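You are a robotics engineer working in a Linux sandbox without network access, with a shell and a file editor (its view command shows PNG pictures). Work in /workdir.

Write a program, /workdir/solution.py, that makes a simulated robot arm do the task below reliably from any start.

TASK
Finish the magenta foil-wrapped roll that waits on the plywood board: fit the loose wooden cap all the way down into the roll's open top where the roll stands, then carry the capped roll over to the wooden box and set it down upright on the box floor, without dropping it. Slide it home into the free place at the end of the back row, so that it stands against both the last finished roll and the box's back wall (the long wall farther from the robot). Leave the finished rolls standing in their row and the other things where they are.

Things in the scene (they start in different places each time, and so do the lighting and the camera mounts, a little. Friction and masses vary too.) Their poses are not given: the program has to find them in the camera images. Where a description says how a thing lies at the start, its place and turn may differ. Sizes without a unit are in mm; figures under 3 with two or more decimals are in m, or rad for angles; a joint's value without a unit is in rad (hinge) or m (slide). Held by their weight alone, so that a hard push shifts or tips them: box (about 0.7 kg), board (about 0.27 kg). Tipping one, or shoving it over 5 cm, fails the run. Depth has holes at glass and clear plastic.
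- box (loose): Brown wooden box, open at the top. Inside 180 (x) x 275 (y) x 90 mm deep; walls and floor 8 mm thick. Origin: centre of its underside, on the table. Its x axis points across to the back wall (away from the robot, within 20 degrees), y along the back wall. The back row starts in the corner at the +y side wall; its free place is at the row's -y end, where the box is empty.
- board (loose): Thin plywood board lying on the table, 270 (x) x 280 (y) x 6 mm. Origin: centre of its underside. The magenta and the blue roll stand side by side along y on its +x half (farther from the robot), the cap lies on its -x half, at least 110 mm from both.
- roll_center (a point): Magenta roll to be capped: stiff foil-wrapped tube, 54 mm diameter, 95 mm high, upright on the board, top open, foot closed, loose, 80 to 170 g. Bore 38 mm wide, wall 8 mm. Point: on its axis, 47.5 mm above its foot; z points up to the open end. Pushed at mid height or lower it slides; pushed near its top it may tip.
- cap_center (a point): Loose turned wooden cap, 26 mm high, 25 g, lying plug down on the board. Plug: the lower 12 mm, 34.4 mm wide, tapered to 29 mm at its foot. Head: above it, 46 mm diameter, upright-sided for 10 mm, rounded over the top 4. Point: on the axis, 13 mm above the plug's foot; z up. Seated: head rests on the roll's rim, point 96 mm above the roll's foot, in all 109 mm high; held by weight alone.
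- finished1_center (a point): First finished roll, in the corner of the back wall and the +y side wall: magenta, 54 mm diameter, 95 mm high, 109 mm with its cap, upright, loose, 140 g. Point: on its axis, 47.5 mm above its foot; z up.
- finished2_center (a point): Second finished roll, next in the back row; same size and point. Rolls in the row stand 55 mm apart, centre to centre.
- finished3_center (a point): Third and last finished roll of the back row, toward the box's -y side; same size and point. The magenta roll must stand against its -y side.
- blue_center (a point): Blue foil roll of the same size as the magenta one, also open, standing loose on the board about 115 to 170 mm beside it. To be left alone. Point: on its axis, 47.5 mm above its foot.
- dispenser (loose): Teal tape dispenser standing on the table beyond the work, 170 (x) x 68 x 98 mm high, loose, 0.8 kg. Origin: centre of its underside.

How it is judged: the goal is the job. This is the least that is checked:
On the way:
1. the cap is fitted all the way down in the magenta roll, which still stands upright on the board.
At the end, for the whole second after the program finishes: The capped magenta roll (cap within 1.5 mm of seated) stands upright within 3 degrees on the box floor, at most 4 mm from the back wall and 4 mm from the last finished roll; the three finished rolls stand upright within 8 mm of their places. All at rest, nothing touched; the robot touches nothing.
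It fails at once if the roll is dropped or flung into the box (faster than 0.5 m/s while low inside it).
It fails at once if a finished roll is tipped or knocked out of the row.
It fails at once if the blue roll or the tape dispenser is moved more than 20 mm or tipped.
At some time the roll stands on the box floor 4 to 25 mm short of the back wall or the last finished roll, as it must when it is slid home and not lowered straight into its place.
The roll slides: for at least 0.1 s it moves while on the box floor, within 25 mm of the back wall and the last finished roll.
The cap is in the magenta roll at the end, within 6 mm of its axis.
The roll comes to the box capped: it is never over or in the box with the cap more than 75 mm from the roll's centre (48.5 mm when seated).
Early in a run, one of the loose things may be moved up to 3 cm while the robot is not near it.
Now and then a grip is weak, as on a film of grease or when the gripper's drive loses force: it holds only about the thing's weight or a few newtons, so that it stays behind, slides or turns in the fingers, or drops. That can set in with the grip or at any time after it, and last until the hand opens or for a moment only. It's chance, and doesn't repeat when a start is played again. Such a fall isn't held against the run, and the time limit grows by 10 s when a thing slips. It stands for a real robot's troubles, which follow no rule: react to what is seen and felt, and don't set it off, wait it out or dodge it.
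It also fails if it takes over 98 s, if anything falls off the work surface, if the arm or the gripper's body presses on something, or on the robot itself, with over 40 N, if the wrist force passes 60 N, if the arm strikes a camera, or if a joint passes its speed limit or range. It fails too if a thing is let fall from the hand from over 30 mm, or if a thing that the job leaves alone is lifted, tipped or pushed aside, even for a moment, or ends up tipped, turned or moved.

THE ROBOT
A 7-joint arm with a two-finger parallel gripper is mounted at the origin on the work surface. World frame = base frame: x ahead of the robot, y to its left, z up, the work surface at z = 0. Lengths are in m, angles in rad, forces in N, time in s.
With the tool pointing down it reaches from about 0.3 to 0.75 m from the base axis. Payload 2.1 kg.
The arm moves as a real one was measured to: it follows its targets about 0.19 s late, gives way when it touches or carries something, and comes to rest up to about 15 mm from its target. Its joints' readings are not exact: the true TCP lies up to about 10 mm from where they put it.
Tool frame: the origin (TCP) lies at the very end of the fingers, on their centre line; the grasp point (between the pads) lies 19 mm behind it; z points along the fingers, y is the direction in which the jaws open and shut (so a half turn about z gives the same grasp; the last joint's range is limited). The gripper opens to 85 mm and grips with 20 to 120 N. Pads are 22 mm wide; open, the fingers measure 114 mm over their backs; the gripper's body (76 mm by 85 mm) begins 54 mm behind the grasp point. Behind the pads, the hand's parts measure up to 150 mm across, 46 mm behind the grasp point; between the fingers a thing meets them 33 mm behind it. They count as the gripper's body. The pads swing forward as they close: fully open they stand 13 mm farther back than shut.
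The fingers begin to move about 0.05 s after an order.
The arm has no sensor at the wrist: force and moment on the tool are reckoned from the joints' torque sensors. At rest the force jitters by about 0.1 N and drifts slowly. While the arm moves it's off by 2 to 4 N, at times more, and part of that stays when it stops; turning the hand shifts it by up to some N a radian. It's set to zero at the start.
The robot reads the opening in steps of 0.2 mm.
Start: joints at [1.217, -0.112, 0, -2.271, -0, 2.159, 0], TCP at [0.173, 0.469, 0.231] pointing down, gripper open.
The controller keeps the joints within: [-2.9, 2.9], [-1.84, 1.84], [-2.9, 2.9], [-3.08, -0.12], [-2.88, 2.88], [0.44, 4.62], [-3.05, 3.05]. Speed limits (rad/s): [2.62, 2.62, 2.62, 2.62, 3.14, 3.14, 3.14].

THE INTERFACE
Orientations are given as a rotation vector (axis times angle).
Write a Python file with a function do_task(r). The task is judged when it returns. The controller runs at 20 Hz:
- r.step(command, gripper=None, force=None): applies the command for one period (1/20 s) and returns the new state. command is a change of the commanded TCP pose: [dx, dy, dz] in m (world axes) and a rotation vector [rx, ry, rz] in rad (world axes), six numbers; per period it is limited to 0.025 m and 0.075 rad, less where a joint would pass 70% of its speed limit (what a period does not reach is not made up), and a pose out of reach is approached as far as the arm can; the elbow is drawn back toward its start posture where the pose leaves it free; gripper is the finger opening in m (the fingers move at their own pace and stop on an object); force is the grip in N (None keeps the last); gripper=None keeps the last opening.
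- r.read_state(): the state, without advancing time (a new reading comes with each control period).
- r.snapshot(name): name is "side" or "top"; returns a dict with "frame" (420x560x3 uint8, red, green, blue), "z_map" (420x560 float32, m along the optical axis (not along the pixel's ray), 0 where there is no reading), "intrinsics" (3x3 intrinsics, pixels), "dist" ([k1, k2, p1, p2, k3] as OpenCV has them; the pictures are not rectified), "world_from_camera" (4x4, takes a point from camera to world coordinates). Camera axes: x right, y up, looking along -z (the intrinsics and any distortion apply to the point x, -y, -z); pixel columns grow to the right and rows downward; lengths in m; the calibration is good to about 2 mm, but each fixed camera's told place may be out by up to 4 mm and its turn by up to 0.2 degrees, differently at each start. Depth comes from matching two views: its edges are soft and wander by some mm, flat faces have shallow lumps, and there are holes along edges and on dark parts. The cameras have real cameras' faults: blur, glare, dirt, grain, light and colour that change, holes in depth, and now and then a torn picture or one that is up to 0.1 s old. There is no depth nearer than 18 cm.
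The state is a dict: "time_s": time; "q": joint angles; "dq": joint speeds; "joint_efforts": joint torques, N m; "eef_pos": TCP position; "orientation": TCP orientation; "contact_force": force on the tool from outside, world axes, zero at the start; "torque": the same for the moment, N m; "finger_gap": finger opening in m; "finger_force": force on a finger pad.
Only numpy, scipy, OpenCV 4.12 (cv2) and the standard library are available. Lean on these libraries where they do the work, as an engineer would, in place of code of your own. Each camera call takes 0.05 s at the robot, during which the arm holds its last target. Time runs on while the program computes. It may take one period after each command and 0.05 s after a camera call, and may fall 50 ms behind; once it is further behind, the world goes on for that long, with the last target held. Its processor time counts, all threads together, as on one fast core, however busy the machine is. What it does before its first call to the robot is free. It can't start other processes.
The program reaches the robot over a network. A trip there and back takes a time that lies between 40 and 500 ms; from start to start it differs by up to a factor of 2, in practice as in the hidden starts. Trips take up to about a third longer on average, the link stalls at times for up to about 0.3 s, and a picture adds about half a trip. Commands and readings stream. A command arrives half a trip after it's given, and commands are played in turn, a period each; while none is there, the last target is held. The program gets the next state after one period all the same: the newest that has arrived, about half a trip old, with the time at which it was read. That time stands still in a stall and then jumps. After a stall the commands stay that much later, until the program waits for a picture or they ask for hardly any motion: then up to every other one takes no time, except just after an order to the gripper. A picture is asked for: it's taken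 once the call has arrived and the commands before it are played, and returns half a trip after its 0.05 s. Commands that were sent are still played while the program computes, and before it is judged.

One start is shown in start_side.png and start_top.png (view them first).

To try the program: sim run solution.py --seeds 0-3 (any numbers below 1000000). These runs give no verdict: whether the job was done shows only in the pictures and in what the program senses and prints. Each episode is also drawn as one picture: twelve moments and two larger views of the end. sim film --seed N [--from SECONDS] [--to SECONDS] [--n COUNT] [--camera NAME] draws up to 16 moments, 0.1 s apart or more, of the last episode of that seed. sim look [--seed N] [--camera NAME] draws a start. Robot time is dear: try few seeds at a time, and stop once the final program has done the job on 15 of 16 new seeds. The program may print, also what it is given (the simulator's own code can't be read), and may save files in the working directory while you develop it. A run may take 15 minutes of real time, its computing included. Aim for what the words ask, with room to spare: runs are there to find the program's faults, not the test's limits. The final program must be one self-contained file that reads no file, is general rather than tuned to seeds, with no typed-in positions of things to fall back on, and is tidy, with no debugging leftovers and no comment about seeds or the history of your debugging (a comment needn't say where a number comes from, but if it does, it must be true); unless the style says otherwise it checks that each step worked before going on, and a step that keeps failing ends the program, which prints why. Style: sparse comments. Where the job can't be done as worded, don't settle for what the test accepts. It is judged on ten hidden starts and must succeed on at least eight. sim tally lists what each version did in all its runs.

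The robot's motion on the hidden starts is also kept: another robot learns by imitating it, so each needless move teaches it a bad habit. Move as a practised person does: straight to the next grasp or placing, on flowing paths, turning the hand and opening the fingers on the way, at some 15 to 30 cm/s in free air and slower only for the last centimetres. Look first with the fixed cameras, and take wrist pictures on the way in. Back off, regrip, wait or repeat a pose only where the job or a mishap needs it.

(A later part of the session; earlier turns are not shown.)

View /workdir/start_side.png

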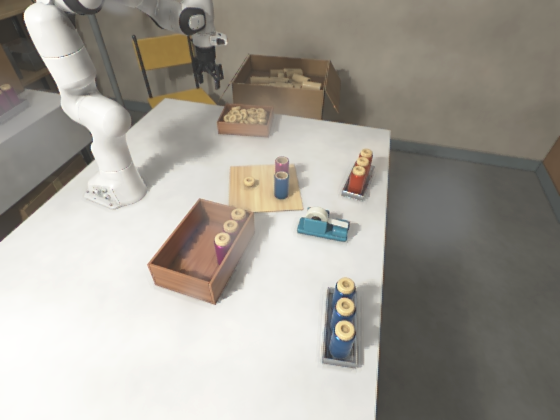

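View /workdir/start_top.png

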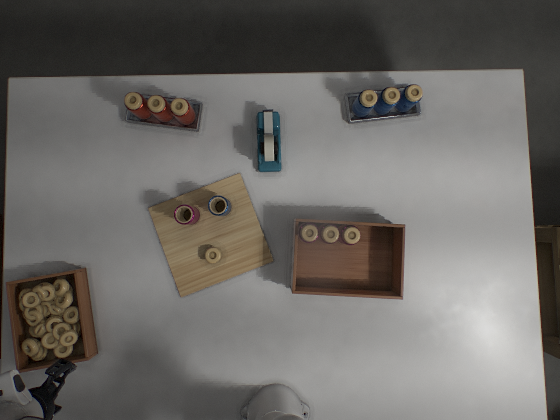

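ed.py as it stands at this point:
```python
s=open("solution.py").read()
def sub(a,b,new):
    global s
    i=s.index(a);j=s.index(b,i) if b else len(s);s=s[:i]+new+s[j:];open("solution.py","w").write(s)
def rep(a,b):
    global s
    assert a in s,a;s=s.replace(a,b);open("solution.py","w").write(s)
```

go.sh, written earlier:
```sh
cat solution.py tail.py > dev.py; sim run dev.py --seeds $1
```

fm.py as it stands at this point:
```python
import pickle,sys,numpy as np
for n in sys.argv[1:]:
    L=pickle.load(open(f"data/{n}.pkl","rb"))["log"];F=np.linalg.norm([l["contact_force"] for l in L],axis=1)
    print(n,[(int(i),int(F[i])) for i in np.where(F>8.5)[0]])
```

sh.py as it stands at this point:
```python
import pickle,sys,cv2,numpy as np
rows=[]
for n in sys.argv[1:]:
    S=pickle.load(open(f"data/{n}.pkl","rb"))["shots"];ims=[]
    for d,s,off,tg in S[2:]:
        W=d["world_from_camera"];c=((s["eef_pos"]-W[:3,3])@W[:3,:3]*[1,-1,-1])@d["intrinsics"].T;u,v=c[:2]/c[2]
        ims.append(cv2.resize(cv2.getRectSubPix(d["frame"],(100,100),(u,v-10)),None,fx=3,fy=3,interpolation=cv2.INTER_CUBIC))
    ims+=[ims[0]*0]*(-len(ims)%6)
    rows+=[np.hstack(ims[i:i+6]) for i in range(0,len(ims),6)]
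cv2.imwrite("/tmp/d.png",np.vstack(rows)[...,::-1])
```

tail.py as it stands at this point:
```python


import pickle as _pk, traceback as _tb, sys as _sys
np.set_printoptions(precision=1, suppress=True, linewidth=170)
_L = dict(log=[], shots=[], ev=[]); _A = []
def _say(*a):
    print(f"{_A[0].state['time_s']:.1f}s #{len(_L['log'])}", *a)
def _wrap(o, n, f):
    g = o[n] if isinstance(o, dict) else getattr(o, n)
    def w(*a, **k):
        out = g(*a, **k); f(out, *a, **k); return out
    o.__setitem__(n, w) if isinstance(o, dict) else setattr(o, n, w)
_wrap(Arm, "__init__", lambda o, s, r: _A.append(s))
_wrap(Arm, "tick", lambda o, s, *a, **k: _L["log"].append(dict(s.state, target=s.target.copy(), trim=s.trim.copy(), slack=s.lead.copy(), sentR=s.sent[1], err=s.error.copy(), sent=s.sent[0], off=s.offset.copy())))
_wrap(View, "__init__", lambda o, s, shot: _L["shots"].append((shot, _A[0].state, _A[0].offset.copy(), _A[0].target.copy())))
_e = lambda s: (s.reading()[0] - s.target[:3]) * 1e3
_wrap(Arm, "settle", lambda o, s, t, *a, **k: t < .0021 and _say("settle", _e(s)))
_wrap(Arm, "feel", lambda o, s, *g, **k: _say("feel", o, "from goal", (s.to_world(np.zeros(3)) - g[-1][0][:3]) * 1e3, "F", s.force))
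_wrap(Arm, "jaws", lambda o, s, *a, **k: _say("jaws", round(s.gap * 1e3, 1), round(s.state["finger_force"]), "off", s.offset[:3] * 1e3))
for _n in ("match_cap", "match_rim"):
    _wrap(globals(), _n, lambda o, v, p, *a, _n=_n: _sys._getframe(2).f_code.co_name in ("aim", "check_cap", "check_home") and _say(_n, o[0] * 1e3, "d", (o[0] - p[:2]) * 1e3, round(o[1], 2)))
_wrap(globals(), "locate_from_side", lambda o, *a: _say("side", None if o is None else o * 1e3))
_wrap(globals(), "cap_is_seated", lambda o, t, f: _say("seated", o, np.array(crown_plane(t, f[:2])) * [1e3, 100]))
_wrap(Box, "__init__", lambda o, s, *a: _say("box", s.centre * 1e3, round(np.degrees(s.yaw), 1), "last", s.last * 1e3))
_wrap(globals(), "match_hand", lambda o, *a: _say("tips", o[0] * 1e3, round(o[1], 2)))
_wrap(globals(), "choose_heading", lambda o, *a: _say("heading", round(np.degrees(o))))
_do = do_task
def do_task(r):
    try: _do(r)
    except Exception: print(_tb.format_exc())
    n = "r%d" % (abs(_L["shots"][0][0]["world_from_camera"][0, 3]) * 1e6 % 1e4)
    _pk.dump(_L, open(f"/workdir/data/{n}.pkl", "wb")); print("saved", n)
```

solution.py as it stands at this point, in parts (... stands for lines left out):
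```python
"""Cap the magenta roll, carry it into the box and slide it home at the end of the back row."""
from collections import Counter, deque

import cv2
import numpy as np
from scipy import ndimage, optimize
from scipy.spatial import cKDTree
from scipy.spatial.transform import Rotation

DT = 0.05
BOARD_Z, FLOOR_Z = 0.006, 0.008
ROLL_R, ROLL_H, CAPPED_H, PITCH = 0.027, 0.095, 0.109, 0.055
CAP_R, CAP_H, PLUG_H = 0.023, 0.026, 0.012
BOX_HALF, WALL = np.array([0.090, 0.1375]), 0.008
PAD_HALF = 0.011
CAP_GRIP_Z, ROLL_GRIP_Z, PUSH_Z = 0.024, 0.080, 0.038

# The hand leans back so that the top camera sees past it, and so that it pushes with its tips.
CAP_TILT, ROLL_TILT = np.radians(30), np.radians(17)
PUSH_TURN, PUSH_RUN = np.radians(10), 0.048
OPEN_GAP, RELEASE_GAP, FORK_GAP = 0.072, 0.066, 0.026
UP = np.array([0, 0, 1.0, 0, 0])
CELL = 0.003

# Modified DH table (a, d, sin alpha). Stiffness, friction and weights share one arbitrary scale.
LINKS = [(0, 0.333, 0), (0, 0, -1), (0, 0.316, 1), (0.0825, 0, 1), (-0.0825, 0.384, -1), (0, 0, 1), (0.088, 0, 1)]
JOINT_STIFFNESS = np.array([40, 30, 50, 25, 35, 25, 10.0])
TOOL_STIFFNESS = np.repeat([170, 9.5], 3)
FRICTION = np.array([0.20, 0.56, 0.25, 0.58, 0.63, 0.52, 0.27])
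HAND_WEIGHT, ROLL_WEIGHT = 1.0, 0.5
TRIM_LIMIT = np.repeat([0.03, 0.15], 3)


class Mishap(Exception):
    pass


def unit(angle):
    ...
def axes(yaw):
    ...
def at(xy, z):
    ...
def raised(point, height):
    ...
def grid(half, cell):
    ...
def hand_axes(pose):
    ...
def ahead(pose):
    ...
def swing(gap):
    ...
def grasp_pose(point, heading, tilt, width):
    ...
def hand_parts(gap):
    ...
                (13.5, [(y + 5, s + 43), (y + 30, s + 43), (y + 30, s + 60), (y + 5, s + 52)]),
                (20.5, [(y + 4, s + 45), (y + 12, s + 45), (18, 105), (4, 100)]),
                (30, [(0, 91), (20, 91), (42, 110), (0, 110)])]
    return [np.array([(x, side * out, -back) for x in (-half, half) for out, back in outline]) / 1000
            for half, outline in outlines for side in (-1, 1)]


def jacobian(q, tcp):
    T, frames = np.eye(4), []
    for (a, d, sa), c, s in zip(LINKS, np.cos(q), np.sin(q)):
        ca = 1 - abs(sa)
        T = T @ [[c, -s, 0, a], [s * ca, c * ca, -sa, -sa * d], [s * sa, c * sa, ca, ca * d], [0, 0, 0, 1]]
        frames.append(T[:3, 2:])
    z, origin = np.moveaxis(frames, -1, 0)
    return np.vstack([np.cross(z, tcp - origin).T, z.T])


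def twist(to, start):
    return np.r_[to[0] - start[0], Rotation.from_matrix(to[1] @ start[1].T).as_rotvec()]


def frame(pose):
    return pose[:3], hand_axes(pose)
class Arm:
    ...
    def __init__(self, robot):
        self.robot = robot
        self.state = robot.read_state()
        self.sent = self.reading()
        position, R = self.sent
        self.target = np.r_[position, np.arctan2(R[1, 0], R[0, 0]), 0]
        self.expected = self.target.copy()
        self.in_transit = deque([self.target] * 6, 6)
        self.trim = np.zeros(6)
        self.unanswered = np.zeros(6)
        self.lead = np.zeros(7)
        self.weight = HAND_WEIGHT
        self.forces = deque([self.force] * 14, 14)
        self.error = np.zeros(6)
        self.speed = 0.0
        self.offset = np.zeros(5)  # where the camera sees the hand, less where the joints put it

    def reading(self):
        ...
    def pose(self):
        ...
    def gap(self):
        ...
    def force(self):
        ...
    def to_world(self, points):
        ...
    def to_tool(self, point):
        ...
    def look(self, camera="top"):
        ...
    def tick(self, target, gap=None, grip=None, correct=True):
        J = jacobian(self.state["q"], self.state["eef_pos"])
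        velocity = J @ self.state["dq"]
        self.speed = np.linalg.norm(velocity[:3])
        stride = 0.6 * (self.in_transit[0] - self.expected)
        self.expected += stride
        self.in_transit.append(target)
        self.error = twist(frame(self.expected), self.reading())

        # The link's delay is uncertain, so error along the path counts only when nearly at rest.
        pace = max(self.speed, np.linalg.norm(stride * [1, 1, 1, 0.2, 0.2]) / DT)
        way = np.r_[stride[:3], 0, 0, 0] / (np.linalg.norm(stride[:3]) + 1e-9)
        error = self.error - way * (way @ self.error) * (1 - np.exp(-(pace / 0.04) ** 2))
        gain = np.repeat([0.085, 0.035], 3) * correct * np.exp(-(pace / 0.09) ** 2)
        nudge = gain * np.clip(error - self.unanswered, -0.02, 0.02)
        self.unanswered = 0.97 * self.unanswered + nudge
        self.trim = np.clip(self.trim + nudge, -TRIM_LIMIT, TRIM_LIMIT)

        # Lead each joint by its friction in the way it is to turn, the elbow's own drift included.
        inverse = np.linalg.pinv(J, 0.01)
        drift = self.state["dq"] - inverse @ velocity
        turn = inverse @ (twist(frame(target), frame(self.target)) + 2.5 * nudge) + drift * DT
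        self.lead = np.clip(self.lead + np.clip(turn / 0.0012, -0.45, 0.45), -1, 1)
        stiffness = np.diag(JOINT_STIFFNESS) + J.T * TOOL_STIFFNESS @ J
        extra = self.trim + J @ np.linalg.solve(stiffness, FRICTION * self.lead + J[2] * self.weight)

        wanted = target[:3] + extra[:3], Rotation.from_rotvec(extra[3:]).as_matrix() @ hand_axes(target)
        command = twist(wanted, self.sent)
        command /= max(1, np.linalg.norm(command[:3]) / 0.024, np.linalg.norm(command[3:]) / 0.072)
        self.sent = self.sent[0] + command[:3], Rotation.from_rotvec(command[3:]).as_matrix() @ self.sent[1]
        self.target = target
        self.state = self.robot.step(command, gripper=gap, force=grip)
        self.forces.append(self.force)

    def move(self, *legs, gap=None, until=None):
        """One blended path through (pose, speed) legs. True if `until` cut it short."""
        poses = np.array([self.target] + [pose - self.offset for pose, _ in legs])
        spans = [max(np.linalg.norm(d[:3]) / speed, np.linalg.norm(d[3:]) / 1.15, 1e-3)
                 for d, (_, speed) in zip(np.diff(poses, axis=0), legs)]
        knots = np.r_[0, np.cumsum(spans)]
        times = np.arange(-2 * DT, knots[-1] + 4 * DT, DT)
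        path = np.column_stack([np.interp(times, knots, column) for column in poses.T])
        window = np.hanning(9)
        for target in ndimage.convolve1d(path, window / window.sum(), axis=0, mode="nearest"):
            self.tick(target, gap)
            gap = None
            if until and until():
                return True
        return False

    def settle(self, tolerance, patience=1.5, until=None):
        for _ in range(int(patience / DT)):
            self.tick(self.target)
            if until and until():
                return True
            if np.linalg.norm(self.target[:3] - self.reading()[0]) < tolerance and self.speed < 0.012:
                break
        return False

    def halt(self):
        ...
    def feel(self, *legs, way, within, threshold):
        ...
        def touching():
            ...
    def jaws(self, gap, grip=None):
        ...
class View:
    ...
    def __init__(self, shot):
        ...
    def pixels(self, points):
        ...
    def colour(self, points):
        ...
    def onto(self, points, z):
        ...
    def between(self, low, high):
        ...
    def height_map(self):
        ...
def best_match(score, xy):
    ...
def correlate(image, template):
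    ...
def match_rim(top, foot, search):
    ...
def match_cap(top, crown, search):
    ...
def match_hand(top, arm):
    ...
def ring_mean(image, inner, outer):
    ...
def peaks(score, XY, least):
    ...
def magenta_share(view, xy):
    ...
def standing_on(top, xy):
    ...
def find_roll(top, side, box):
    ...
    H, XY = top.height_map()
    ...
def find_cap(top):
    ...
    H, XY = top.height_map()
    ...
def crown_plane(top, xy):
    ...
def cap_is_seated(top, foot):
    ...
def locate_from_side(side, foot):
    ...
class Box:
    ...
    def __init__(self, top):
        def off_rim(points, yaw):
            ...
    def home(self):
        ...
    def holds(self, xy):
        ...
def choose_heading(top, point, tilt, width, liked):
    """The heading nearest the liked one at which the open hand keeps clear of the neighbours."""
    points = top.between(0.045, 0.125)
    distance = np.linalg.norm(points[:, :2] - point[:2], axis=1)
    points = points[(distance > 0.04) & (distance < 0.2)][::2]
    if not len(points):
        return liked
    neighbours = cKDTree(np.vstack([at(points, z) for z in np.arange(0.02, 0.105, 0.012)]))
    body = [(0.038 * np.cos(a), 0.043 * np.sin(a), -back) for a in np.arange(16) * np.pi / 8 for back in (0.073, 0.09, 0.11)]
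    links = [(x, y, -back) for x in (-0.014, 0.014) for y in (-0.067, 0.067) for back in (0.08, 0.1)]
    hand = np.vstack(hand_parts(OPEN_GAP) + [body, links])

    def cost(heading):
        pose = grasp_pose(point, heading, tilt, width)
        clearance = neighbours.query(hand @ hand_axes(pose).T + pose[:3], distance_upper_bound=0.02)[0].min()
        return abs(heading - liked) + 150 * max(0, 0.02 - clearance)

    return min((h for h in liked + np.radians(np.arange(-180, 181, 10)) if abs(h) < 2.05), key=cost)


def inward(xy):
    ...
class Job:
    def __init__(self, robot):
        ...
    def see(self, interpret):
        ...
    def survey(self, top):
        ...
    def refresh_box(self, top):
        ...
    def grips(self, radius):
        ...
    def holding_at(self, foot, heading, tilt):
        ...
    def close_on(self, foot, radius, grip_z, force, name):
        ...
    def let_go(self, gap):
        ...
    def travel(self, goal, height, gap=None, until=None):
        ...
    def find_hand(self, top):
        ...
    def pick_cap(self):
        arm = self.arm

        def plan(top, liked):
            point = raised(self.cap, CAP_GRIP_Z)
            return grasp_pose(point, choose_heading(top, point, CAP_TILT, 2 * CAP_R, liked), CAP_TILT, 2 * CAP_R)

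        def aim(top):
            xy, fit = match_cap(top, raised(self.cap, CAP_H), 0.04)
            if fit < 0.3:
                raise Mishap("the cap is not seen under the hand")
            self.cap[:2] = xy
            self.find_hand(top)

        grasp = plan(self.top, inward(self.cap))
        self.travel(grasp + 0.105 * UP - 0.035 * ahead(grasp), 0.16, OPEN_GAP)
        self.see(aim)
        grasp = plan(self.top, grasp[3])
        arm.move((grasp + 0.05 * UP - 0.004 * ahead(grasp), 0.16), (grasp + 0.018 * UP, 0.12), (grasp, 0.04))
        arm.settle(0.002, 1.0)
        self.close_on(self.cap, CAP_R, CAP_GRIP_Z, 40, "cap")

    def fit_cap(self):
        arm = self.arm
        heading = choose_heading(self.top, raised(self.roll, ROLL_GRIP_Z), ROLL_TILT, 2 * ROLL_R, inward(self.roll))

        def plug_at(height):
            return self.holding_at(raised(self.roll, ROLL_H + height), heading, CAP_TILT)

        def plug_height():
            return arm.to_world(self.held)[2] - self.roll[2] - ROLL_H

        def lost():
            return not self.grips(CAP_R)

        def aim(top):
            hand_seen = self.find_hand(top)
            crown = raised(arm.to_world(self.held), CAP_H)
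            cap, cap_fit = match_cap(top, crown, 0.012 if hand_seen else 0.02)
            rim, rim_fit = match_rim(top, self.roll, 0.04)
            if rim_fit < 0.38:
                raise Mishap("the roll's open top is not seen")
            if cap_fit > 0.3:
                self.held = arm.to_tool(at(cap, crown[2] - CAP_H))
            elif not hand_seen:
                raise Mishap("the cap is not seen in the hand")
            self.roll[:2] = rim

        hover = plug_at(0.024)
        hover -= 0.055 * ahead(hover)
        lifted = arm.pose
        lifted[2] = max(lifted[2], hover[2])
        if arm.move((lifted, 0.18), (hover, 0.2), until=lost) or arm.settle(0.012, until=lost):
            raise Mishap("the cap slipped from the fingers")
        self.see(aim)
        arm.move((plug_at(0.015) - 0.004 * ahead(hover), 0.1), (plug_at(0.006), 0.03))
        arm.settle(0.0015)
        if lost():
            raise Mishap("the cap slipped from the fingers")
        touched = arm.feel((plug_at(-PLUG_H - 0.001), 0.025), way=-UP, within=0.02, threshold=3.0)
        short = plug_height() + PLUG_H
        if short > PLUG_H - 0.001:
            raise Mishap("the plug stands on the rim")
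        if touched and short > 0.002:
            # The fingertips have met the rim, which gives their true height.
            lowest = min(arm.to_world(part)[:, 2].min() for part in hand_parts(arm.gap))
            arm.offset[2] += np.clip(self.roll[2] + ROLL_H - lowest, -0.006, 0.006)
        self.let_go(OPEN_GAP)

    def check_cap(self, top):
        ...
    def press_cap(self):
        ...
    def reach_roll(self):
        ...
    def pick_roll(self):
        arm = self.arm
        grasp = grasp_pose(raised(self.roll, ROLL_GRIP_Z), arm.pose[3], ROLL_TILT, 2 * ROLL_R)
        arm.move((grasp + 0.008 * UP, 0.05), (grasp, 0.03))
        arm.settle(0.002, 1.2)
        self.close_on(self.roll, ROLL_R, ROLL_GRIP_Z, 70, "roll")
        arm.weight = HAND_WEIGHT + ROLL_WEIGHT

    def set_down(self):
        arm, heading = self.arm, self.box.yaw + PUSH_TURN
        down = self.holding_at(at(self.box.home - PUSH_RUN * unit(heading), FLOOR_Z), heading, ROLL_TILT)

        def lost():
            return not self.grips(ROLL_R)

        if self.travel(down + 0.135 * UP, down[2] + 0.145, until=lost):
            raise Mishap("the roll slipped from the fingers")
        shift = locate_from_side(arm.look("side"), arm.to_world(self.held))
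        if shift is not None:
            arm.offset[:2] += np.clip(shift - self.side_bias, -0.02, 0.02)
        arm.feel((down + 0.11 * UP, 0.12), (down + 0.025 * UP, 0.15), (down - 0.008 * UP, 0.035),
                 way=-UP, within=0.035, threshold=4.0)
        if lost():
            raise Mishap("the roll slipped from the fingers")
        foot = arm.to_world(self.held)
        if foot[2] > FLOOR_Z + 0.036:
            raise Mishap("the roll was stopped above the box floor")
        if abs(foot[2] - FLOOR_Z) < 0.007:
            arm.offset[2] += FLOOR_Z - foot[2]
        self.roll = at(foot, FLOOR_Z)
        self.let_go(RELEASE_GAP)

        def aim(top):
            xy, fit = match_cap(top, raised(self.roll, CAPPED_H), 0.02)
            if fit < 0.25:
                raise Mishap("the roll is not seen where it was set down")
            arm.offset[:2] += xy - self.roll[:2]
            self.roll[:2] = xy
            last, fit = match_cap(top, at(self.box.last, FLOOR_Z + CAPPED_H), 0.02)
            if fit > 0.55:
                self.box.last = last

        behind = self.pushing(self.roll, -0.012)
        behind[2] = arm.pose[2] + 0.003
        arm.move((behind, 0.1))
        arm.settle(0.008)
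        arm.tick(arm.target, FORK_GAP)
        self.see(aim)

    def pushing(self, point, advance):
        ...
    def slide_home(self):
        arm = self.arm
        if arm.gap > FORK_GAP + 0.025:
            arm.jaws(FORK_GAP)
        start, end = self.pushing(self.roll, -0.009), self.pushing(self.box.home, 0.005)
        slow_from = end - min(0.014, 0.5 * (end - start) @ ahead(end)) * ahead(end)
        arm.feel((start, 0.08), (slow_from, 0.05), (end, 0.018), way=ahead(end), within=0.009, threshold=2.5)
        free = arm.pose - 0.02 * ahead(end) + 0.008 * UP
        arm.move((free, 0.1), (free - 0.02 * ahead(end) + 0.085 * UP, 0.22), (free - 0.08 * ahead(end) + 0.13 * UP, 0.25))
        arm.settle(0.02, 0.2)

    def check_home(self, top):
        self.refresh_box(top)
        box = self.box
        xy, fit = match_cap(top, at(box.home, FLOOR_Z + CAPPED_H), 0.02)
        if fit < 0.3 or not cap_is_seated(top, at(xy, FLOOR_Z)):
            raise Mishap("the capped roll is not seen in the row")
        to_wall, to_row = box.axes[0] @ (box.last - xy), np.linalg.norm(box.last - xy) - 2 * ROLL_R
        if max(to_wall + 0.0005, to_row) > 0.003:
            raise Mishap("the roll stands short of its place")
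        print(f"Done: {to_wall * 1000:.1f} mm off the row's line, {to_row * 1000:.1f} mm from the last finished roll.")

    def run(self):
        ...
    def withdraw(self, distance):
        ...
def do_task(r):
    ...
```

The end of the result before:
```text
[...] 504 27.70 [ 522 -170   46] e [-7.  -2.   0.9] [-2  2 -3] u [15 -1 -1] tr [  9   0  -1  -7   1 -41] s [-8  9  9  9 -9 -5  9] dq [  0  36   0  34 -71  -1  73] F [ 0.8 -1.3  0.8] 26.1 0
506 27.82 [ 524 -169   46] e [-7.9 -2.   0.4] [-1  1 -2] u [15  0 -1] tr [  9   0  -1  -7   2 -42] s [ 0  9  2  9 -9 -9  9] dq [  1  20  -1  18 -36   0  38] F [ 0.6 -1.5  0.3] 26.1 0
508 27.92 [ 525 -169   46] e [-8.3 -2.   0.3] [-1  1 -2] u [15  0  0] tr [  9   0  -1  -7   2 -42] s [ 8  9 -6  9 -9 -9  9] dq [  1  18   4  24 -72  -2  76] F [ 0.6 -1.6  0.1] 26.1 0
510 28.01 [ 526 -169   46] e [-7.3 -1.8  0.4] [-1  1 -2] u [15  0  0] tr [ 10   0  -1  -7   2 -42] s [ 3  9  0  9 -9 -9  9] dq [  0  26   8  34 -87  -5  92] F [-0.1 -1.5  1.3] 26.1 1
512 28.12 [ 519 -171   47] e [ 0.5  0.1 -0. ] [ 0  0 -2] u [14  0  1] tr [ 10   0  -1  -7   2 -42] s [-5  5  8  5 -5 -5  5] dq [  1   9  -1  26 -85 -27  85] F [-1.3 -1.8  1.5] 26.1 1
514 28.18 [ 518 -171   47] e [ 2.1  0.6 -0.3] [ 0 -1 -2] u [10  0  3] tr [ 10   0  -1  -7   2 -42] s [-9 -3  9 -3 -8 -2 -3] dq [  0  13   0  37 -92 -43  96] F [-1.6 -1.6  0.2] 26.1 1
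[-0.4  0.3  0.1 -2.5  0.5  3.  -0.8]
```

```bash
cd /workdir; cat > fin.py <<'E'
from solution import *
import pickle,sys
np.set_printoptions(precision=2,suppress=True,linewidth=250)
ims=[]
for n in sys.argv[1:]:
    d=pickle.load(open(f"data/{n}.pkl","rb"));v=View([s[0] for s in d["shots"] if s[0]["intrinsics"][0,0]>400][-1]);b=Box(v)
    im=v.colour(at(b.last+(grid(.11,.00025)[280:600])@-b.axes,.104))[...,::-1]
    im=np.clip(im**.6*230,0,255).astype(np.uint8).copy();cv2.putText(im,n,(5,310),0,.8,(255,255,255),2);ims.append(im)
ims+=[ims[0]*0]*(len(ims)%2)
cv2.imwrite("/tmp/d.png",np.vstack([np.hstack(ims[i:i+2]) for i in range(0,len(ims),2)]))
E
python3 fin.py r3878 r2471 r229 r1338 r2727 r6665
python3 - <<'E'
import pickle,numpy as np
np.set_printoptions(precision=1,suppress=True,linewidth=300)
for n,a,b in (("r3878",465,510),("r2471",480,520),("r229",478,514),("r1338",785,830),("r2727",545,590)):
    L=pickle.load(open(f"data/{n}.pkl","rb"))["log"];print(n,np.abs([l["dq"] for l in L]).max(0))
    print(np.array([l["finger_force"] for l in L[a:b]]));print(np.array([l["contact_force"][0] for l in L[a:b]]))
E
```

View /tmp/d.png

```text
r3878 [0.6 0.8 0.3 1.1 0.8 1.  2.1]
[0.  0.  0.3 0.3 0.2 0.2 0.2 0.2 0.2 0.2 0.2 0.2 0.2 0.2 0.2 0.3 0.3 0.3 0.3 0.3 0.3 0.3 0.3 0.9 1.3 1.3 1.2 1.3 1.3 1.2 1.3 1.3 1.3 1.3 1.3 1.3 1.3 1.4 1.4 1.4 1.4 1.5 1.5 1.5 1.5]
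[-0.1  0.4 -0.1 -0.1  1.1  0.4  1.   0.3  0.4 -0.8 -0.8 -0.2 -1.2  0.2  0.3 -0.9 -0.6 -0.3 -0.2 -0.4 -0.5 -0.9 -0.6 -1.7 -2.1 -1.7 -1.5 -1.7 -1.9 -1.6 -2.  -1.8 -2.1 -2.2 -2.6 -2.4 -2.  -2.4 -2.3 -2.2 -2.2 -2.6 -2.6 -2.7 -2.7]
r2471 [0.4 1.  0.4 1.3 0.6 1.  2. ]
[0.  0.  0.  0.  0.  0.2 0.1 0.1 0.1 0.1 0.1 0.1 0.1 0.1 0.2 0.2 0.2 0.2 0.2 0.2 0.2 0.2 0.2 0.2 0.2 0.2 0.2 0.2 0.2 0.2 1.  1.  1.  1.  1.  1.  1.  1.  1.  0.7]
[ 1.1  1.6  1.6  1.4  0.8  0.1  0.4  1.5  1.1  1.   1.8  2.1  1.4  1.9  0.5 -0.2  1.1  0.8  1.   1.5  1.5  1.5  1.5  0.4  0.8  0.9  0.6  0.2  0.6  1.  -0.1 -1.3 -1.3 -1.6 -1.6 -0.  -0.3 -0.4 -0.9 -0.9]
r229 [0.4 0.8 0.5 0.5 0.9 0.5 1.8]
[0.  0.  0.  0.  0.  0.6 0.1 0.1 0.1 0.1 0.2 0.2 0.2 0.2 0.2 0.2 0.2 0.2 0.2 0.2 0.2 0.2 0.2 0.3 0.3 0.3 0.3 0.9 1.3 1.5 1.6 1.4 1.4 1.5 1.5 1.5]
[ 0.6  0.6  1.8  1.4  0.8  0.5  1.6  1.2  1.4  1.5  0.7  0.8  1.   0.9  0.8  1.6  1.2 -0.1  0.6  0.   1.2  1.   1.1  1.2  0.4  0.4  0.9  0.1 -0.7 -1.8 -1.9 -1.4 -1.5 -1.  -1.7 -0.8]
r1338 [0.4 1.  0.3 1.3 0.6 1.1 1.3]
[0.2 0.3 0.4 0.4 0.4 0.4 0.4 0.4 0.3 0.2 0.3 0.3 0.4 0.4 0.4 0.4 0.4 0.4 0.4 0.4 0.4 0.4 0.4 0.4 0.4 0.4 1.6 1.7 1.7 1.6 1.7 1.7 1.6 1.6 1.6 1.5 1.5 1.5 1.4 1.5 1.4 1.4 1.4 1.5 1.6]
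[-1.4 -1.7 -2.7 -2.8 -2.8 -2.8 -2.8 -2.8 -2.7 -0.4 -0.9 -1.2 -2.1 -2.4 -2.6 -1.7 -2.  -1.5 -2.2 -1.6 -1.5 -1.3 -1.2 -1.5 -2.  -1.1 -4.2 -4.2 -4.5 -5.2 -5.1 -4.7 -5.4 -4.7 -4.6 -4.6 -4.6 -5.  -5.3 -4.5 -4.5 -4.3 -3.4 -4.  -4.2]
r2727 [0.5 0.6 0.4 0.7 0.8 0.7 2.1]
[0.4 0.4 0.4 0.4 0.4 0.4 0.4 0.4 0.4 0.4 0.4 0.4 0.4 0.4 0.4 0.4 0.4 0.4 0.4 0.4 0.4 0.4 0.4 0.4 0.3 0.3 0.3 0.3 0.3 0.3 0.4 0.5 0.5 0.5 0.5 0.5 0.5 0.7 0.7 0.7 0.7 0.7 0.8 0.8 0.9]
[-1.9 -2.6 -2.4 -3.6 -3.7 -2.8 -2.8 -2.9 -2.8 -2.7 -2.7 -2.3 -1.9 -2.6 -2.9 -3.2 -3.6 -3.3 -3.6 -3.2 -2.4 -2.2 -2.7 -2.6 -2.8 -2.3 -2.5 -2.6 -2.9 -2.6 -2.5 -3.2 -3.2 -3.2 -3.2 -3.2 -2.6 -2.9 -3.1 -3.2 -3.  -3.3 -3.3 -3.5 -3.4]
```

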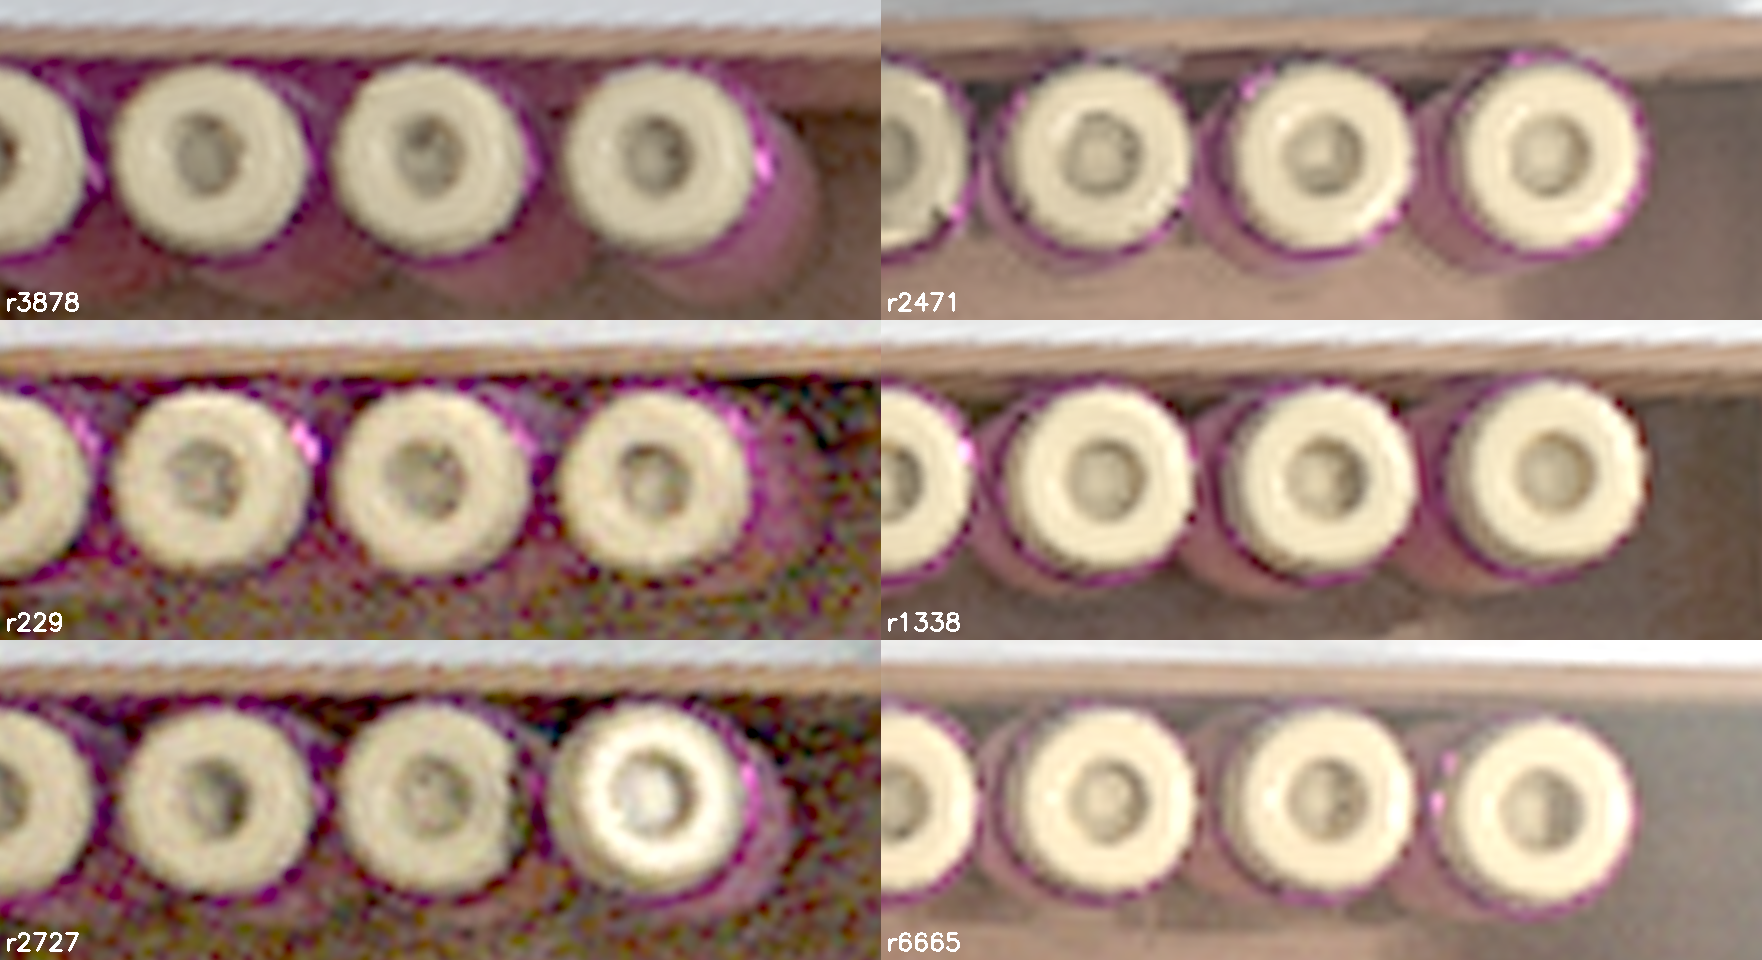

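```bash
cd /workdir; python3 - <<'E'
from ed import *
rep("TRIM_LIMIT = np.repeat([0.03, 0.15], 3)","""TRIM_LIMIT = np.repeat([0.04, 0.15], 3)
JOINT_RATES = np.array([1.2, 0.9, 1.2, 1.1, 1.4, 1.2, 1.9])
TOOL_LENGTH, EASY_REACH = 0.2804, 0.62""")
rep("def jacobian(q, tcp):","def jacobian(q):")
rep("np.cross(z, tcp - origin)","np.cross(z, origin[-1] + TOOL_LENGTH * z[-1] - origin)")
rep("def twist(",'''def stretch(pose):
    """Distance from shoulder to wrist; near full stretch the hand dips as it moves."""
    z = hand_axes(pose)[:, 2]
    span = pose[:3] - TOOL_LENGTH * z - [0, 0, LINKS[0][1]]
    return np.hypot(span @ z, np.linalg.norm(np.cross(span, z)) - LINKS[6][0])


def twist(''')
rep('''        J = jacobian(self.state["q"], self.state["eef_pos"])
        velocity = J @ self.state["dq"]
''','''        J = jacobian(self.state["q"])
        inverse = np.linalg.pinv(J, 0.01)
        velocity = J @ self.state["dq"]
        drift = self.state["dq"] - inverse @ velocity
''')
rep('''        inverse = np.linalg.pinv(J, 0.01)
        drift = self.state["dq"] - inverse @ velocity
        turn = inverse @''','''        J = jacobian(self.state["q"] + inverse @ twist(frame(target), self.reading()))
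        self.inverse = np.linalg.pinv(J, 0.01)
        turn = self.inverse @''')
rep("        self.lead = np.zeros(7)\n","        self.lead = np.zeros(7)\n        self.inverse = np.linalg.pinv(jacobian(self.state[\"q\"]))\n")
rep('''        for target in ndimage.convolve1d(path, window / window.sum(), axis=0, mode="nearest"):
            self.tick(target, gap)
''','''        path = ndimage.convolve1d(path, window / window.sum(), axis=0, mode="nearest")
        along = interpolate.interp1d(np.arange(len(path) + 1), np.vstack([self.target, path]), axis=0)
        done = 0.0
        while done < len(path):
            rates = self.inverse @ twist(frame(along(min(done + 1, len(path)))), frame(self.target)) / DT
            done = min(done + 1 / max(1, np.abs(rates / JOINT_RATES).max()), len(path))
            self.tick(along(done), gap)
''')
rep("import ndimage","import interpolate, ndimage")
rep("np.linalg.norm(self.target[:3] - self.reading()[0]) < tolerance and self.speed < 0.012","np.linalg.norm((self.target[:3] - self.reading()[0]) / tolerance) < 1 and self.speed < 0.014")
rep("np.linalg.norm(d[3:]) / 1.15","np.linalg.norm(d[3:]) / 1.3")
rep("        return abs(heading - liked) + 150 * max(0, 0.02 - clearance)","""        hover = np.r_[pose[:4], CAP_TILT] + 0.06 * UP - 0.04 * ahead(pose)
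        return abs(heading - liked) + 150 * max(0, 0.02 - clearance) + 40 * max(0, stretch(hover) - EASY_REACH)""")
rep("at which the open hand keeps clear of the neighbours","that is within easy reach and keeps the hand clear of the neighbours")
rep("= 0.024, 0.080, 0.038","= 0.026, 0.080, 0.038")
rep("hover = plug_at(0.024)\n        hover -= 0.055","hover = plug_at(0.028)\n        hover -= 0.043")
rep("max(lifted[2], hover[2])","max(lifted[2], hover[2] + 0.008)")
rep("if rim_fit < 0.38:","if rim_fit < (0.25 if np.linalg.norm(rim - self.roll[:2]) < 0.003 else 0.4):")
rep("arm.settle(0.0015)","arm.settle([0.0016, 0.0016, 0.005])")
rep("arm.settle(0.002, 1.0)","arm.settle([0.003, 0.003, 0.002], 1.0)")
rep("arm.settle(0.002, 1.2)","arm.settle([0.002, 0.002, 0.004], 1.2)")
rep("ROLL_GRIP_Z, 70","ROLL_GRIP_Z, 55")
sub("        start, end = self.pushing","        free = arm.pose",'''        start = self.pushing(self.roll, -0.013)
        end = self.pushing(self.box.home + 0.002 * self.box.axes[1], 0.004)
        way = ahead(end)

        def pad_force():
            return arm.state["finger_force"]

        def touching():
            return pad_force() > 0.07

        if not (arm.move((start, 0.08), (end, 0.045), until=touching) or arm.settle(0.001, 0.8, touching)):
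            if not arm.move((end + 0.012 * way, 0.015), until=touching):
                raise Mishap("the fingers did not meet the roll")

        # The first touch tells how far there is to go; the back wall shows as a jump in pad force.
        surprise = (self.pushing(self.roll, 0.001)[:3] - arm.to_world(np.zeros(3))) @ way[:3]
        arm.offset += way * np.clip(surprise, -0.012, 0.012)
        sliding = [min(pad_force(), 0.4)]

        def blocked():
            sliding.append(min(pad_force(), 0.5))
            near = (end[:3] - arm.to_world(np.zeros(3))) @ way[:3] < 0.008
            return near and pad_force() > np.median(sliding) + 0.65

        while not blocked() and (rest := np.linalg.norm(end - arm.pose)) > 1e-6:
            arm.tick(arm.target + (end - arm.pose) * min(1, np.clip(2 * rest, 0.012, 0.045) * DT / rest))
        if blocked() or arm.settle([0.0015, 0.0015, 0.005], 0.8, blocked):
            arm.halt()
''')
rep("arm.pose - 0.02 * ahead(end)","arm.pose - 0.02 * way");rep("free - 0.02 * ahead(end)","free - 0.02 * way");rep("free - 0.08 * ahead(end)","free - 0.07 * way")
rep("self.pushing(self.roll, -0.012)\n","self.pushing(self.roll, -0.016)\n")
rep("max(to_wall + 0.0005, to_row) > 0.003","max(to_wall + 0.0005, to_row) > 0.0023")
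t=open("tail.py").read().replace("t < .0021","np.min(t) < .0021")
t=t.replace("_do = do_task",'''_wrap(Arm, "halt", lambda o, s: _say("halt pad", round(s.state["finger_force"], 2), "off", s.offset[:3] * 1e3))
_do = do_task''')
open("tail.py","w").write(t)
E
sh go.sh 5-10
```

```text
seed 5: ran (28.68 s, 0.52 s of it while the program computed)
  peaks (forces smoothed over 0.04 s; joint_speed as a share of its limit): {'wrist_N': 5.96, 'joint_speed': 0.49}
  printed:
    0.5s #0 box [488.8 -96.3] -7.4 last [ 549.7 -106.7]
    0.5s #0 side [-0.7  5.8]
    0.5s #0 heading -65
    4.4s #65 match_cap [506.1 358.1] d [ 0.1 -0.1] 0.74
    4.4s #65 tips [-9.  -0.6] 0.9
    4.4s #65 heading -75
    6.1s #99 settle [-0.8 -1.1  0.8]
    6.7s #110 jaws 43.9 41 off [-9.  -0.6  0. ]
    6.7s #110 heading -65
    9.1s #152 tips [-0.3  1.1] 0.76
    9.1s #152 match_cap [587.9 337.7] d [-2.1 -1.1] 0.41
    9.1s #152 match_rim [610.2 295.7] d [ 0. -0.] 0.71
    10.8s #185 settle [-1.3  0.1 -3. ]
    11.9s #208 halt pad 42.14 off [-9.2  0.5  0. ]
    11.9s #208 feel True from goal [-1.  -0.3  4.6] F [ 1.7 -1.4  2.8]
    12.4s #218 jaws 71.8 0 off [-9.2  0.5 -4. ]
    12.8s #218 tips [0.3 2.3] 0.83
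    12.8s #218 box [488.4 -96.1] -7.5 last [ 549.8 -106.7]
    12.8s #218 match_cap [608.8 294.8] d [-1.4 -0.9] 0.53
    12.8s #218 seated True [111.8  10.6]
    14.3s #247 settle [ 0.9 -1.4 -1.7]
    14.8s #257 jaws 52.4 58 off [-8.9  2.8 -4. ]
    18.7s #329 side [-4.   9.7]
    20.8s #371 halt pad 27.15 off [-12.2   6.7  -4. ]
    20.8s #371 feel True from goal [-0.3  1.4  5. ] F [ 0.8 -0.5  2.9]
    21.1s #377 jaws 65.3 0 off [-12.2   6.7  -1. ]
    22.8s #405 match_cap [ 493.5 -161.1] d [-0.9 -0.2] 0.87
    22.8s #405 match_cap [ 549.7 -106.5] d [-0.1  0.2] 0.76
    25.5s #459 settle [-2.9 -0.7  0.8]
    25.5s #460 halt pad 1.11 off [-9.   6.6 -1. ]
    27.2s #488 box [487.9 -96.2] -7.6 last [ 550.5 -106.4]
    27.2s #488 match_cap [ 543.1 -160.8] d [-0.3 -0.8] 0.89
    27.2s #488 seated True [110.6  24.7]
    Done: 0.2 mm off the row's line, 0.8 mm from the last finished roll.
    saved r2471
seed 6: ran (33.56 s, 0.59 s of it while the program computed)
  peaks (forces smoothed over 0.04 s; joint_speed as a share of its limit): {'wrist_N': 6.74, 'joint_speed': 0.61}
  printed:
    0.5s #0 box [509.8 275.3] -3.9 last [574.2 270.6]
    0.5s #0 side [0.6 8.5]
    0.5s #0 heading 65
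    5.0s #73 match_cap [474.7 -51.1] d [ 0.  -0.1] 0.79
    5.0s #73 tips [-5.   2.7] 0.83
    5.0s #73 heading -35
    8.3s #139 settle [ 1.5 -1.  -0.8]
    8.9s #151 jaws 44.2 41 off [-5.   2.7  0. ]
    8.9s #151 heading 95
    13.3s #232 tips [0.3 2.5] 0.77
    13.3s #232 match_cap [ 557.9 -211.2] d [-0.   4.4] 0.49
    13.3s #232 match_rim [ 553.3 -175.9] d [ 0.1 -0. ] 0.58
    14.8s #262 settle [-0.8  0.3 -3.2]
    16.1s #287 settle [0.1 2.3 2.4]
    16.1s #288 halt pad 44.24 off [-4.7  5.2  0. ]
    16.1s #288 feel True from goal [0.7 2.2 2.2] F [-3.3 -0.9  9.5]
    16.7s #300 jaws 71.8 0 off [-4.7  5.2  0. ]
    17.3s #300 tips [-0.3 -1.2] 0.88
    17.3s #300 box [510.3 276.2] -4.1 last [574.2 270.5]
    17.3s #300 match_cap [ 553.3 -174.8] d [-0.   1.1] 0.6
    17.3s #300 seated True [110.9   1.4]
    19.1s #335 settle [ 1.4 -0.6  0.2]
    19.7s #346 jaws 53.1 58 off [-5.  4.  0.]
    23.6s #416 side [-11.9   6.1]
    25.6s #456 halt pad 58.24 off [-17.5   1.7   0. ]
    25.6s #456 feel True from goal [-0.1 -1.2 12.1] F [ 0.6 -2.5  4.8]
    25.9s #463 jaws 65.8 0 off [-17.5   1.7  -4.1]
    27.7s #492 match_cap [523.8 205. ] d [ 1.2 -5.5] 0.71
    27.7s #492 match_cap [574.2 270.4] d [ 0.  -0.2] 0.82
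    30.3s #545 settle [-1.  -0.7  1.4]
    32.1s #573 box [507.3 276.3] -4.4 last [574.4 270.9]
    32.1s #573 match_cap [570.6 217. ] d [ 0.3 -0. ] 0.81
    32.1s #573 seated True [113.9  15.6]
    Done: -0.3 mm off the row's line, 0.0 mm from the last finished roll.
    saved r229
seed 7: ran (59.92 s, 1.8 s of it while the program computed)
  peaks (forces smoothed over 0.04 s; joint_speed as a share of its limit): {'wrist_N': 6.85, 'joint_speed': 0.65}
  printed:
    0.3s #0 box [ 434.4 -184.5] -9.5 last [ 496.7 -196.3]
    0.3s #0 side [-1.   8.4]
    0.3s #0 heading -65
    3.8s #57 match_cap [457.  192.5] d [ 0.1 -0.2] 0.8
    3.8s #57 tips [-10.   -2.8] 0.89
    3.8s #57 heading -85
    5.5s #91 settle [-0.  -1.5  0.3]
    6.1s #102 jaws 43.9 41 off [-10.   -2.8   0. ]
    6.1s #102 heading -45
    9.3s #163 tips [ 0.4 -0.6] 0.82
    9.3s #163 match_cap [545.  431.3] d [ 0.7 -3.5] 0.45
    9.3s #163 match_rim [573.4 405.5] d [ 0.  -0.1] 0.68
    10.6s #188 settle [ 0.  -0.8 -1. ]
    11.3s #202 halt pad 40.83 off [-9.6 -3.5  0. ]
    11.3s #202 feel True from goal [ 0.5 -0.3 15.1] F [-2.4 -2.9  3.6]
    Trying again: the plug stands on the rim.
    13.8s #239 box [ 434.8 -184.6] -9.4 last [ 496.7 -196.4]
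    13.8s #239 side [-3.3  9.6]
    13.8s #239 heading 85
    17.5s #305 tips [16.5  2.4] 0.64
    17.5s #305 match_cap [589.8 368. ] d [ 4.5 -0. ] 0.06
    17.5s #305 match_rim [573.6 405.2] d [ 0.3 -0.5] 0.36
    20.0s #356 settle [ 1.6  0.3 -0. ]
    20.8s #371 halt pad 40.91 off [ 7. -1.  0.]
    20.8s #371 feel True from goal [-1.   0.7 13.6] F [-1.2 -1.   4.2]
    Trying again: the plug stands on the rim.
    23.4s #413 box [ 434.3 -185. ] -9.4 last [ 496.7 -196.3]
    23.4s #413 side [-3.  10.7]
    23.4s #413 heading 5
    26.6s #469 tips [-15.5  -6.3] 0.72
    26.6s #469 match_cap [515.6 395.9] d [-0.6 -0.2] 0.3
    26.6s #469 match_rim [573.4 405.6] d [0. 0.] 0.69
    28.4s #504 settle [-0.   1.1  1.3]
    29.5s #527 halt pad 41.43 off [-8.5 -7.3  0. ]
    29.5s #527 feel True from goal [ 0.7 -2.4  4.2] F [-1.7 -2.1  3.5]
    29.9s #535 jaws 71.4 0 off [-8.5 -7.3 -3.3]
    30.2s #535 tips [1.4 3.1] 0.75
    30.2s #535 box [ 434.1 -184.4] -9.6 last [ 496.7 -196.3]
    30.2s #535 match_cap [572.2 407.2] d [-1.1  1.6] 0.35
    30.2s #535 seated False [123.2 159.3]
    30.5s #535 tips [-0.8  0. ] 0.73
    30.5s #535 box [ 434.2 -184. ] -9.6 last [ 496.7 -196.3]
    30.5s #535 match_cap [572.1 407.2] d [-1.2  1.6] 0.35
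    30.5s #535 seated False [119.9 131.2]
    Trying again: the cap is not seated.
    30.8s #540 jaws 68.5 0 off [-7.9 -4.2 -3.3]
    32.7s #569 box [ 433.7 -184.7] -9.4 last [ 496.7 -196.4]
    32.7s #569 seated True [108.6  16.1]
    32.7s #569 heading 45
    35.1s #609 tips [-4.5 -7.2] 0.7
    35.1s #609 box [ 434.3 -184.7] -9.4 last [ 496.7 -196.4]
    35.1s #609 match_cap [567.2 396.3] d [-5.7 -8.2] 0.19
    35.4s #609 tips [-0.7 -1.9] 0.6
    35.4s #609 box [ 433.7 -184.8] -9.4 last [ 496.8 -196.4]
    35.4s #609 match_cap [571.2 397.9] d [-1.7 -6.6] 0.17
    Trying again: the cap is not seated.
    35.7s #614 jaws 66.2 0 off [-13.2 -13.3  -3.3]
    37.7s #645 box [ 434.1 -184.5] -9.4 last [ 496.6 -196.4]
    37.7s #645 seated True [109.9  15.7]
    37.7s #645 heading -55
    41.3s #708 tips [ 3.5 14.3] 0.81
    41.3s #708 box [ 434.2 -184.8] -9.4 last [ 496.7 -196.3]
    41.3s #708 match_cap [573.1 404.6] d [ 0.2 -0.3] 0.73
    41.3s #708 seated True [107.2  12.8]
    44.4s #767 settle [-2.   1.  -1.4]
    45.1s #782 jaws 52.9 58 off [-9.7  1.  -3.3]
    49.9s #870 side [ 1.7 11.7]
    51.9s #911 halt pad 57.84 off [-7.   4.3 -3.3]
    51.9s #911 feel True from goal [0.6 1.2 7.4] F [-1.1 -3.   2.8]
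    52.2s #917 jaws 66.0 0 off [-7.   4.3 -2.7]
    53.8s #944 match_cap [ 444.8 -244.2] d [4.3 4.5] 0.87
    53.8s #944 match_cap [ 496.7 -196.4] d [-0.  -0.1] 0.89
    54.0s #948 jaws 26.3 0 off [-2.7  8.8 -2.7]
    56.7s #1003 settle [-1.4 -0.   0.6]
    58.5s #1031 box [ 433.  -184.4] -9.6 last [ 496.7 -196.3]
    58.5s #1031 match_cap [ 488.9 -250.6] d [ 1.2 -1. ] 0.89
    58.5s #1031 seated True [112.    9.1]
    Done: -1.3 mm off the row's line, 0.8 mm from the last finished roll.
    saved r1338
seed 8: ran (31.47 s, 0.53 s of it while the program computed)
  peaks (forces smoothed over 0.04 s; joint_speed as a share of its limit): {'wrist_N': 6.86, 'joint_speed': 0.45}
  printed:
    0.5s #0 box [620.9 163.5] 9.7 last [683.3 173.9]
    0.5s #0 side [-0.9  1.1]
    0.5s #0 heading 65
    5.9s #94 match_cap [ 372.2 -299.8] d [0.1 0. ] 0.81
    5.9s #94 tips [-2.3  1.2] 0.93
    5.9s #94 heading 65
    7.9s #132 settle [2.4 1.  0.5]
    8.4s #144 jaws 43.7 41 off [-2.3  1.2  0. ]
    8.4s #144 heading 65
    11.3s #192 tips [0.1 1.9] 0.73
    11.3s #192 match_cap [ 534.1 -279.8] d [ 0.9 -0.2] 0.46
    11.3s #192 match_rim [ 551.7 -240.3] d [0.1 0. ] 0.65
    12.9s #224 settle [-1.4 -0.3 -1.9]
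    14.0s #247 settle [-0.7  0.3  1.3]
    14.1s #248 halt pad 40.82 off [-2.2  3.1  0. ]
    14.1s #248 feel True from goal [0.1 0.6 1.1] F [ 0.2  2.2 -0.9]
    14.5s #256 jaws 70.0 0 off [-2.2  3.1  0. ]
    14.8s #256 tips [-1.9 -4. ] 0.88
    14.8s #256 box [620.8 162.7] 9.8 last [683.3 173.9]
    14.8s #256 match_cap [ 550.4 -241.9] d [-1.3 -1.5] 0.56
    14.8s #256 seated True [109.5  29.1]
    16.3s #286 settle [-1.1  1.2  0.1]
    16.9s #297 jaws 52.6 58 off [-4.1 -0.9  0. ]
    20.5s #362 side [-11.2   0.3]
    22.6s #405 settle [-1.6 -1.  11.7]
    22.7s #406 halt pad 58.19 off [-14.4  -1.6   0. ]
    22.7s #406 feel True from goal [-1.1 -0.9 11.6] F [-3.6  3.3  3.1]
    23.2s #416 jaws 65.8 0 off [-14.4  -1.6  -3.6]
    25.2s #448 match_cap [649.3 100.4] d [ 2.9 -3.1] 0.86
    25.2s #448 match_cap [683.3 174. ] d [0.  0.1] 0.85
    25.4s #452 jaws 26.5 0 off [-11.5  -4.8  -3.6]
    28.2s #507 settle [-2.6 -1.5  1.8]
    28.2s #508 halt pad 1.58 off [-8.9 -3.8 -3.6]
    30.0s #536 box [619.7 163.5] 9.8 last [683.5 174.8]
    30.0s #536 match_cap [691.7 121.9] d [-1.   0.4] 0.86
    30.0s #536 seated True [111.5  21.9]
    Done: 1.0 mm off the row's line, -0.5 mm from the last finished roll.
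    saved r2062
seed 9: ran (30.1 s, 0.49 s of it while the program computed)
  peaks (forces smoothed over 0.04 s; joint_speed as a share of its limit): {'wrist_N': 6.51, 'joint_speed': 0.53}
  printed:
    0.5s #0 box [ 508.9 -263.8] 9.4 last [ 571.1 -256.5]
    0.5s #0 side [-9.2  0.7]
    0.5s #0 heading -65
    4.0s #57 match_cap [498.5 190.1] d [-0.1 -0.2] 0.7
    4.0s #57 tips [-5.2  2. ] 0.88
    4.0s #57 heading -65
    5.8s #93 settle [-1.3 -1.6 -1. ]
    6.5s #106 jaws 43.9 41 off [-5.2  2.   0. ]
    6.5s #106 heading -65
    9.4s #157 tips [1.2 2.8] 0.76
    9.4s #157 match_cap [653.5 250.5] d [-4.4 -2.4] 0.35
    9.4s #157 match_rim [674.6 211.1] d [-0.  -0.1] 0.65
    10.9s #188 settle [ 0.3 -1.4 -1.6]
    12.0s #210 halt pad 41.81 off [-4.   4.8  0. ]
    12.0s #210 feel True from goal [ 0.1 -1.4  6.2] F [-4.3 -1.4  1.2]
    12.5s #219 jaws 70.9 0 off [-4.   4.8 -4.1]
    12.9s #219 tips [1.4 1.7] 0.8
    12.9s #219 box [ 509.  -263.5] 9.5 last [ 571.2 -256.5]
    12.9s #219 match_cap [672.8 208. ] d [-1.8 -3.1] 0.55
    12.9s #219 seated True [112.2  37. ]
    14.5s #250 settle [ 0.7 -1.1 -1.4]
    15.1s #262 jaws 52.6 58 off [-2.6  6.6 -4.1]
    19.5s #342 side [-6.   6.4]
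    21.6s #384 settle [-2.9  1.9  6. ]
    21.6s #385 halt pad 58.27 off [ 0.5 12.3 -4.1]
    21.6s #385 feel True from goal [-1.6  1.8  6.2] F [-1.7 -1.6 -0.9]
    22.0s #393 jaws 65.6 0 off [ 0.5 12.3 -2.3]
    23.8s #422 match_cap [ 532.1 -325.2] d [-0.7 -1.4] 0.83
    23.8s #422 match_cap [ 571.3 -255.6] d [0.1 0.9] 0.68
    26.8s #481 settle [-2.4 -1.3  1.2]
    26.8s #482 halt pad 1.02 off [-0.1 10.9 -2.3]
    28.6s #510 box [ 508. -264.] 9.0 last [ 571.2 -256.6]
    28.6s #510 match_cap [ 580.5 -308.7] d [0.8 1.2] 0.81
    28.6s #510 seated True [112.4   1.8]
    Done: -1.0 mm off the row's line, -1.1 mm from the last finished roll.
    saved r690
seed 10: ran (30.38 s, 0.48 s of it while the program computed)
  peaks (forces smoothed over 0.04 s; joint_speed as a share of its limit): {'wrist_N': 5.6, 'joint_speed': 0.59}
  printed:
    0.3s #0 box [607.3 161.3] -12.1 last [667.6 146.7]
    0.3s #0 side [-5.1  0.5]
    0.3s #0 heading 65
    5.5s #89 match_cap [ 401.6 -279.9] d [0. 0.] 0.81
    5.5s #89 tips [-0.1  6.6] 0.91
    5.5s #89 heading 65
    7.4s #127 settle [2.2 1.  0.4]
    8.0s #139 jaws 43.7 41 off [-0.1  6.6  0. ]
    8.0s #139 heading 65
    10.3s #180 tips [-0.2 -0.3] 0.83
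    10.3s #180 match_cap [ 492.2 -289.2] d [1.2 1.3] 0.51
    10.3s #180 match_rim [ 508.9 -250.6] d [0.2 0.1] 0.52
    12.2s #217 settle [-0.9  1.2 -0.9]
    14.0s #254 settle [-0.3 -0.3  0.9]
    14.0s #254 feel False from goal [-0.3 -0.3  0.9] F [0.1 0.4 2. ]
    14.6s #265 jaws 71.4 0 off [-0.3  6.4  0. ]
    14.9s #265 tips [-1.2 -1.7] 0.9
    14.9s #265 box [606.5 161.6] -12.0 last [667.6 146.9]
    14.9s #265 match_cap [ 508.1 -252.3] d [-0.8 -1.7] 0.61
    14.9s #265 seated True [110.4  21.4]
    16.5s #295 settle [-1.  -0.3 -0.7]
    17.0s #305 jaws 52.4 60 off [-1.5  4.7  0. ]
    20.8s #376 side [-16.8  -3.5]
    22.7s #414 halt pad 58.75 off [-13.2   0.7   0. ]
    22.7s #414 feel True from goal [-0.6 -0.6 11.8] F [-0.3  1.2  1.9]
    22.9s #419 jaws 63.1 0 off [-13.2   0.7  -3.8]
    24.5s #446 match_cap [608.6  93.7] d [ 0.9 -1.6] 0.82
    24.5s #446 match_cap [667.6 146.7] d [ 0.  -0.3] 0.82
    24.7s #449 jaws 29.0 0 off [-12.3  -0.9  -3.8]
    27.2s #499 halt pad 1.35 off [-10.8  -1.   -3.8]
    28.9s #527 box [606.6 162.2] -11.8 last [669.5 147.7]
    28.9s #527 match_cap [657.1  94.1] d [-1.4 -0.7] 0.84
    28.9s #527 seated True [113.5   8.3]
    Done: 1.2 mm off the row's line, 1.0 mm from the last finished roll.
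    saved r8317
seed 5 drawn, picture: /workdir/pics/film_20_5.png
seed 6 drawn, picture: /workdir/pics/film_20_6.png
seed 7 drawn, picture: /workdir/pics/film_20_7.png
seed 8 drawn, picture: /workdir/pics/film_20_8.png
seed 9 drawn, picture: /workdir/pics/film_20_9.png
seed 10 drawn, picture: /workdir/pics/film_20_10.png
6 run
```

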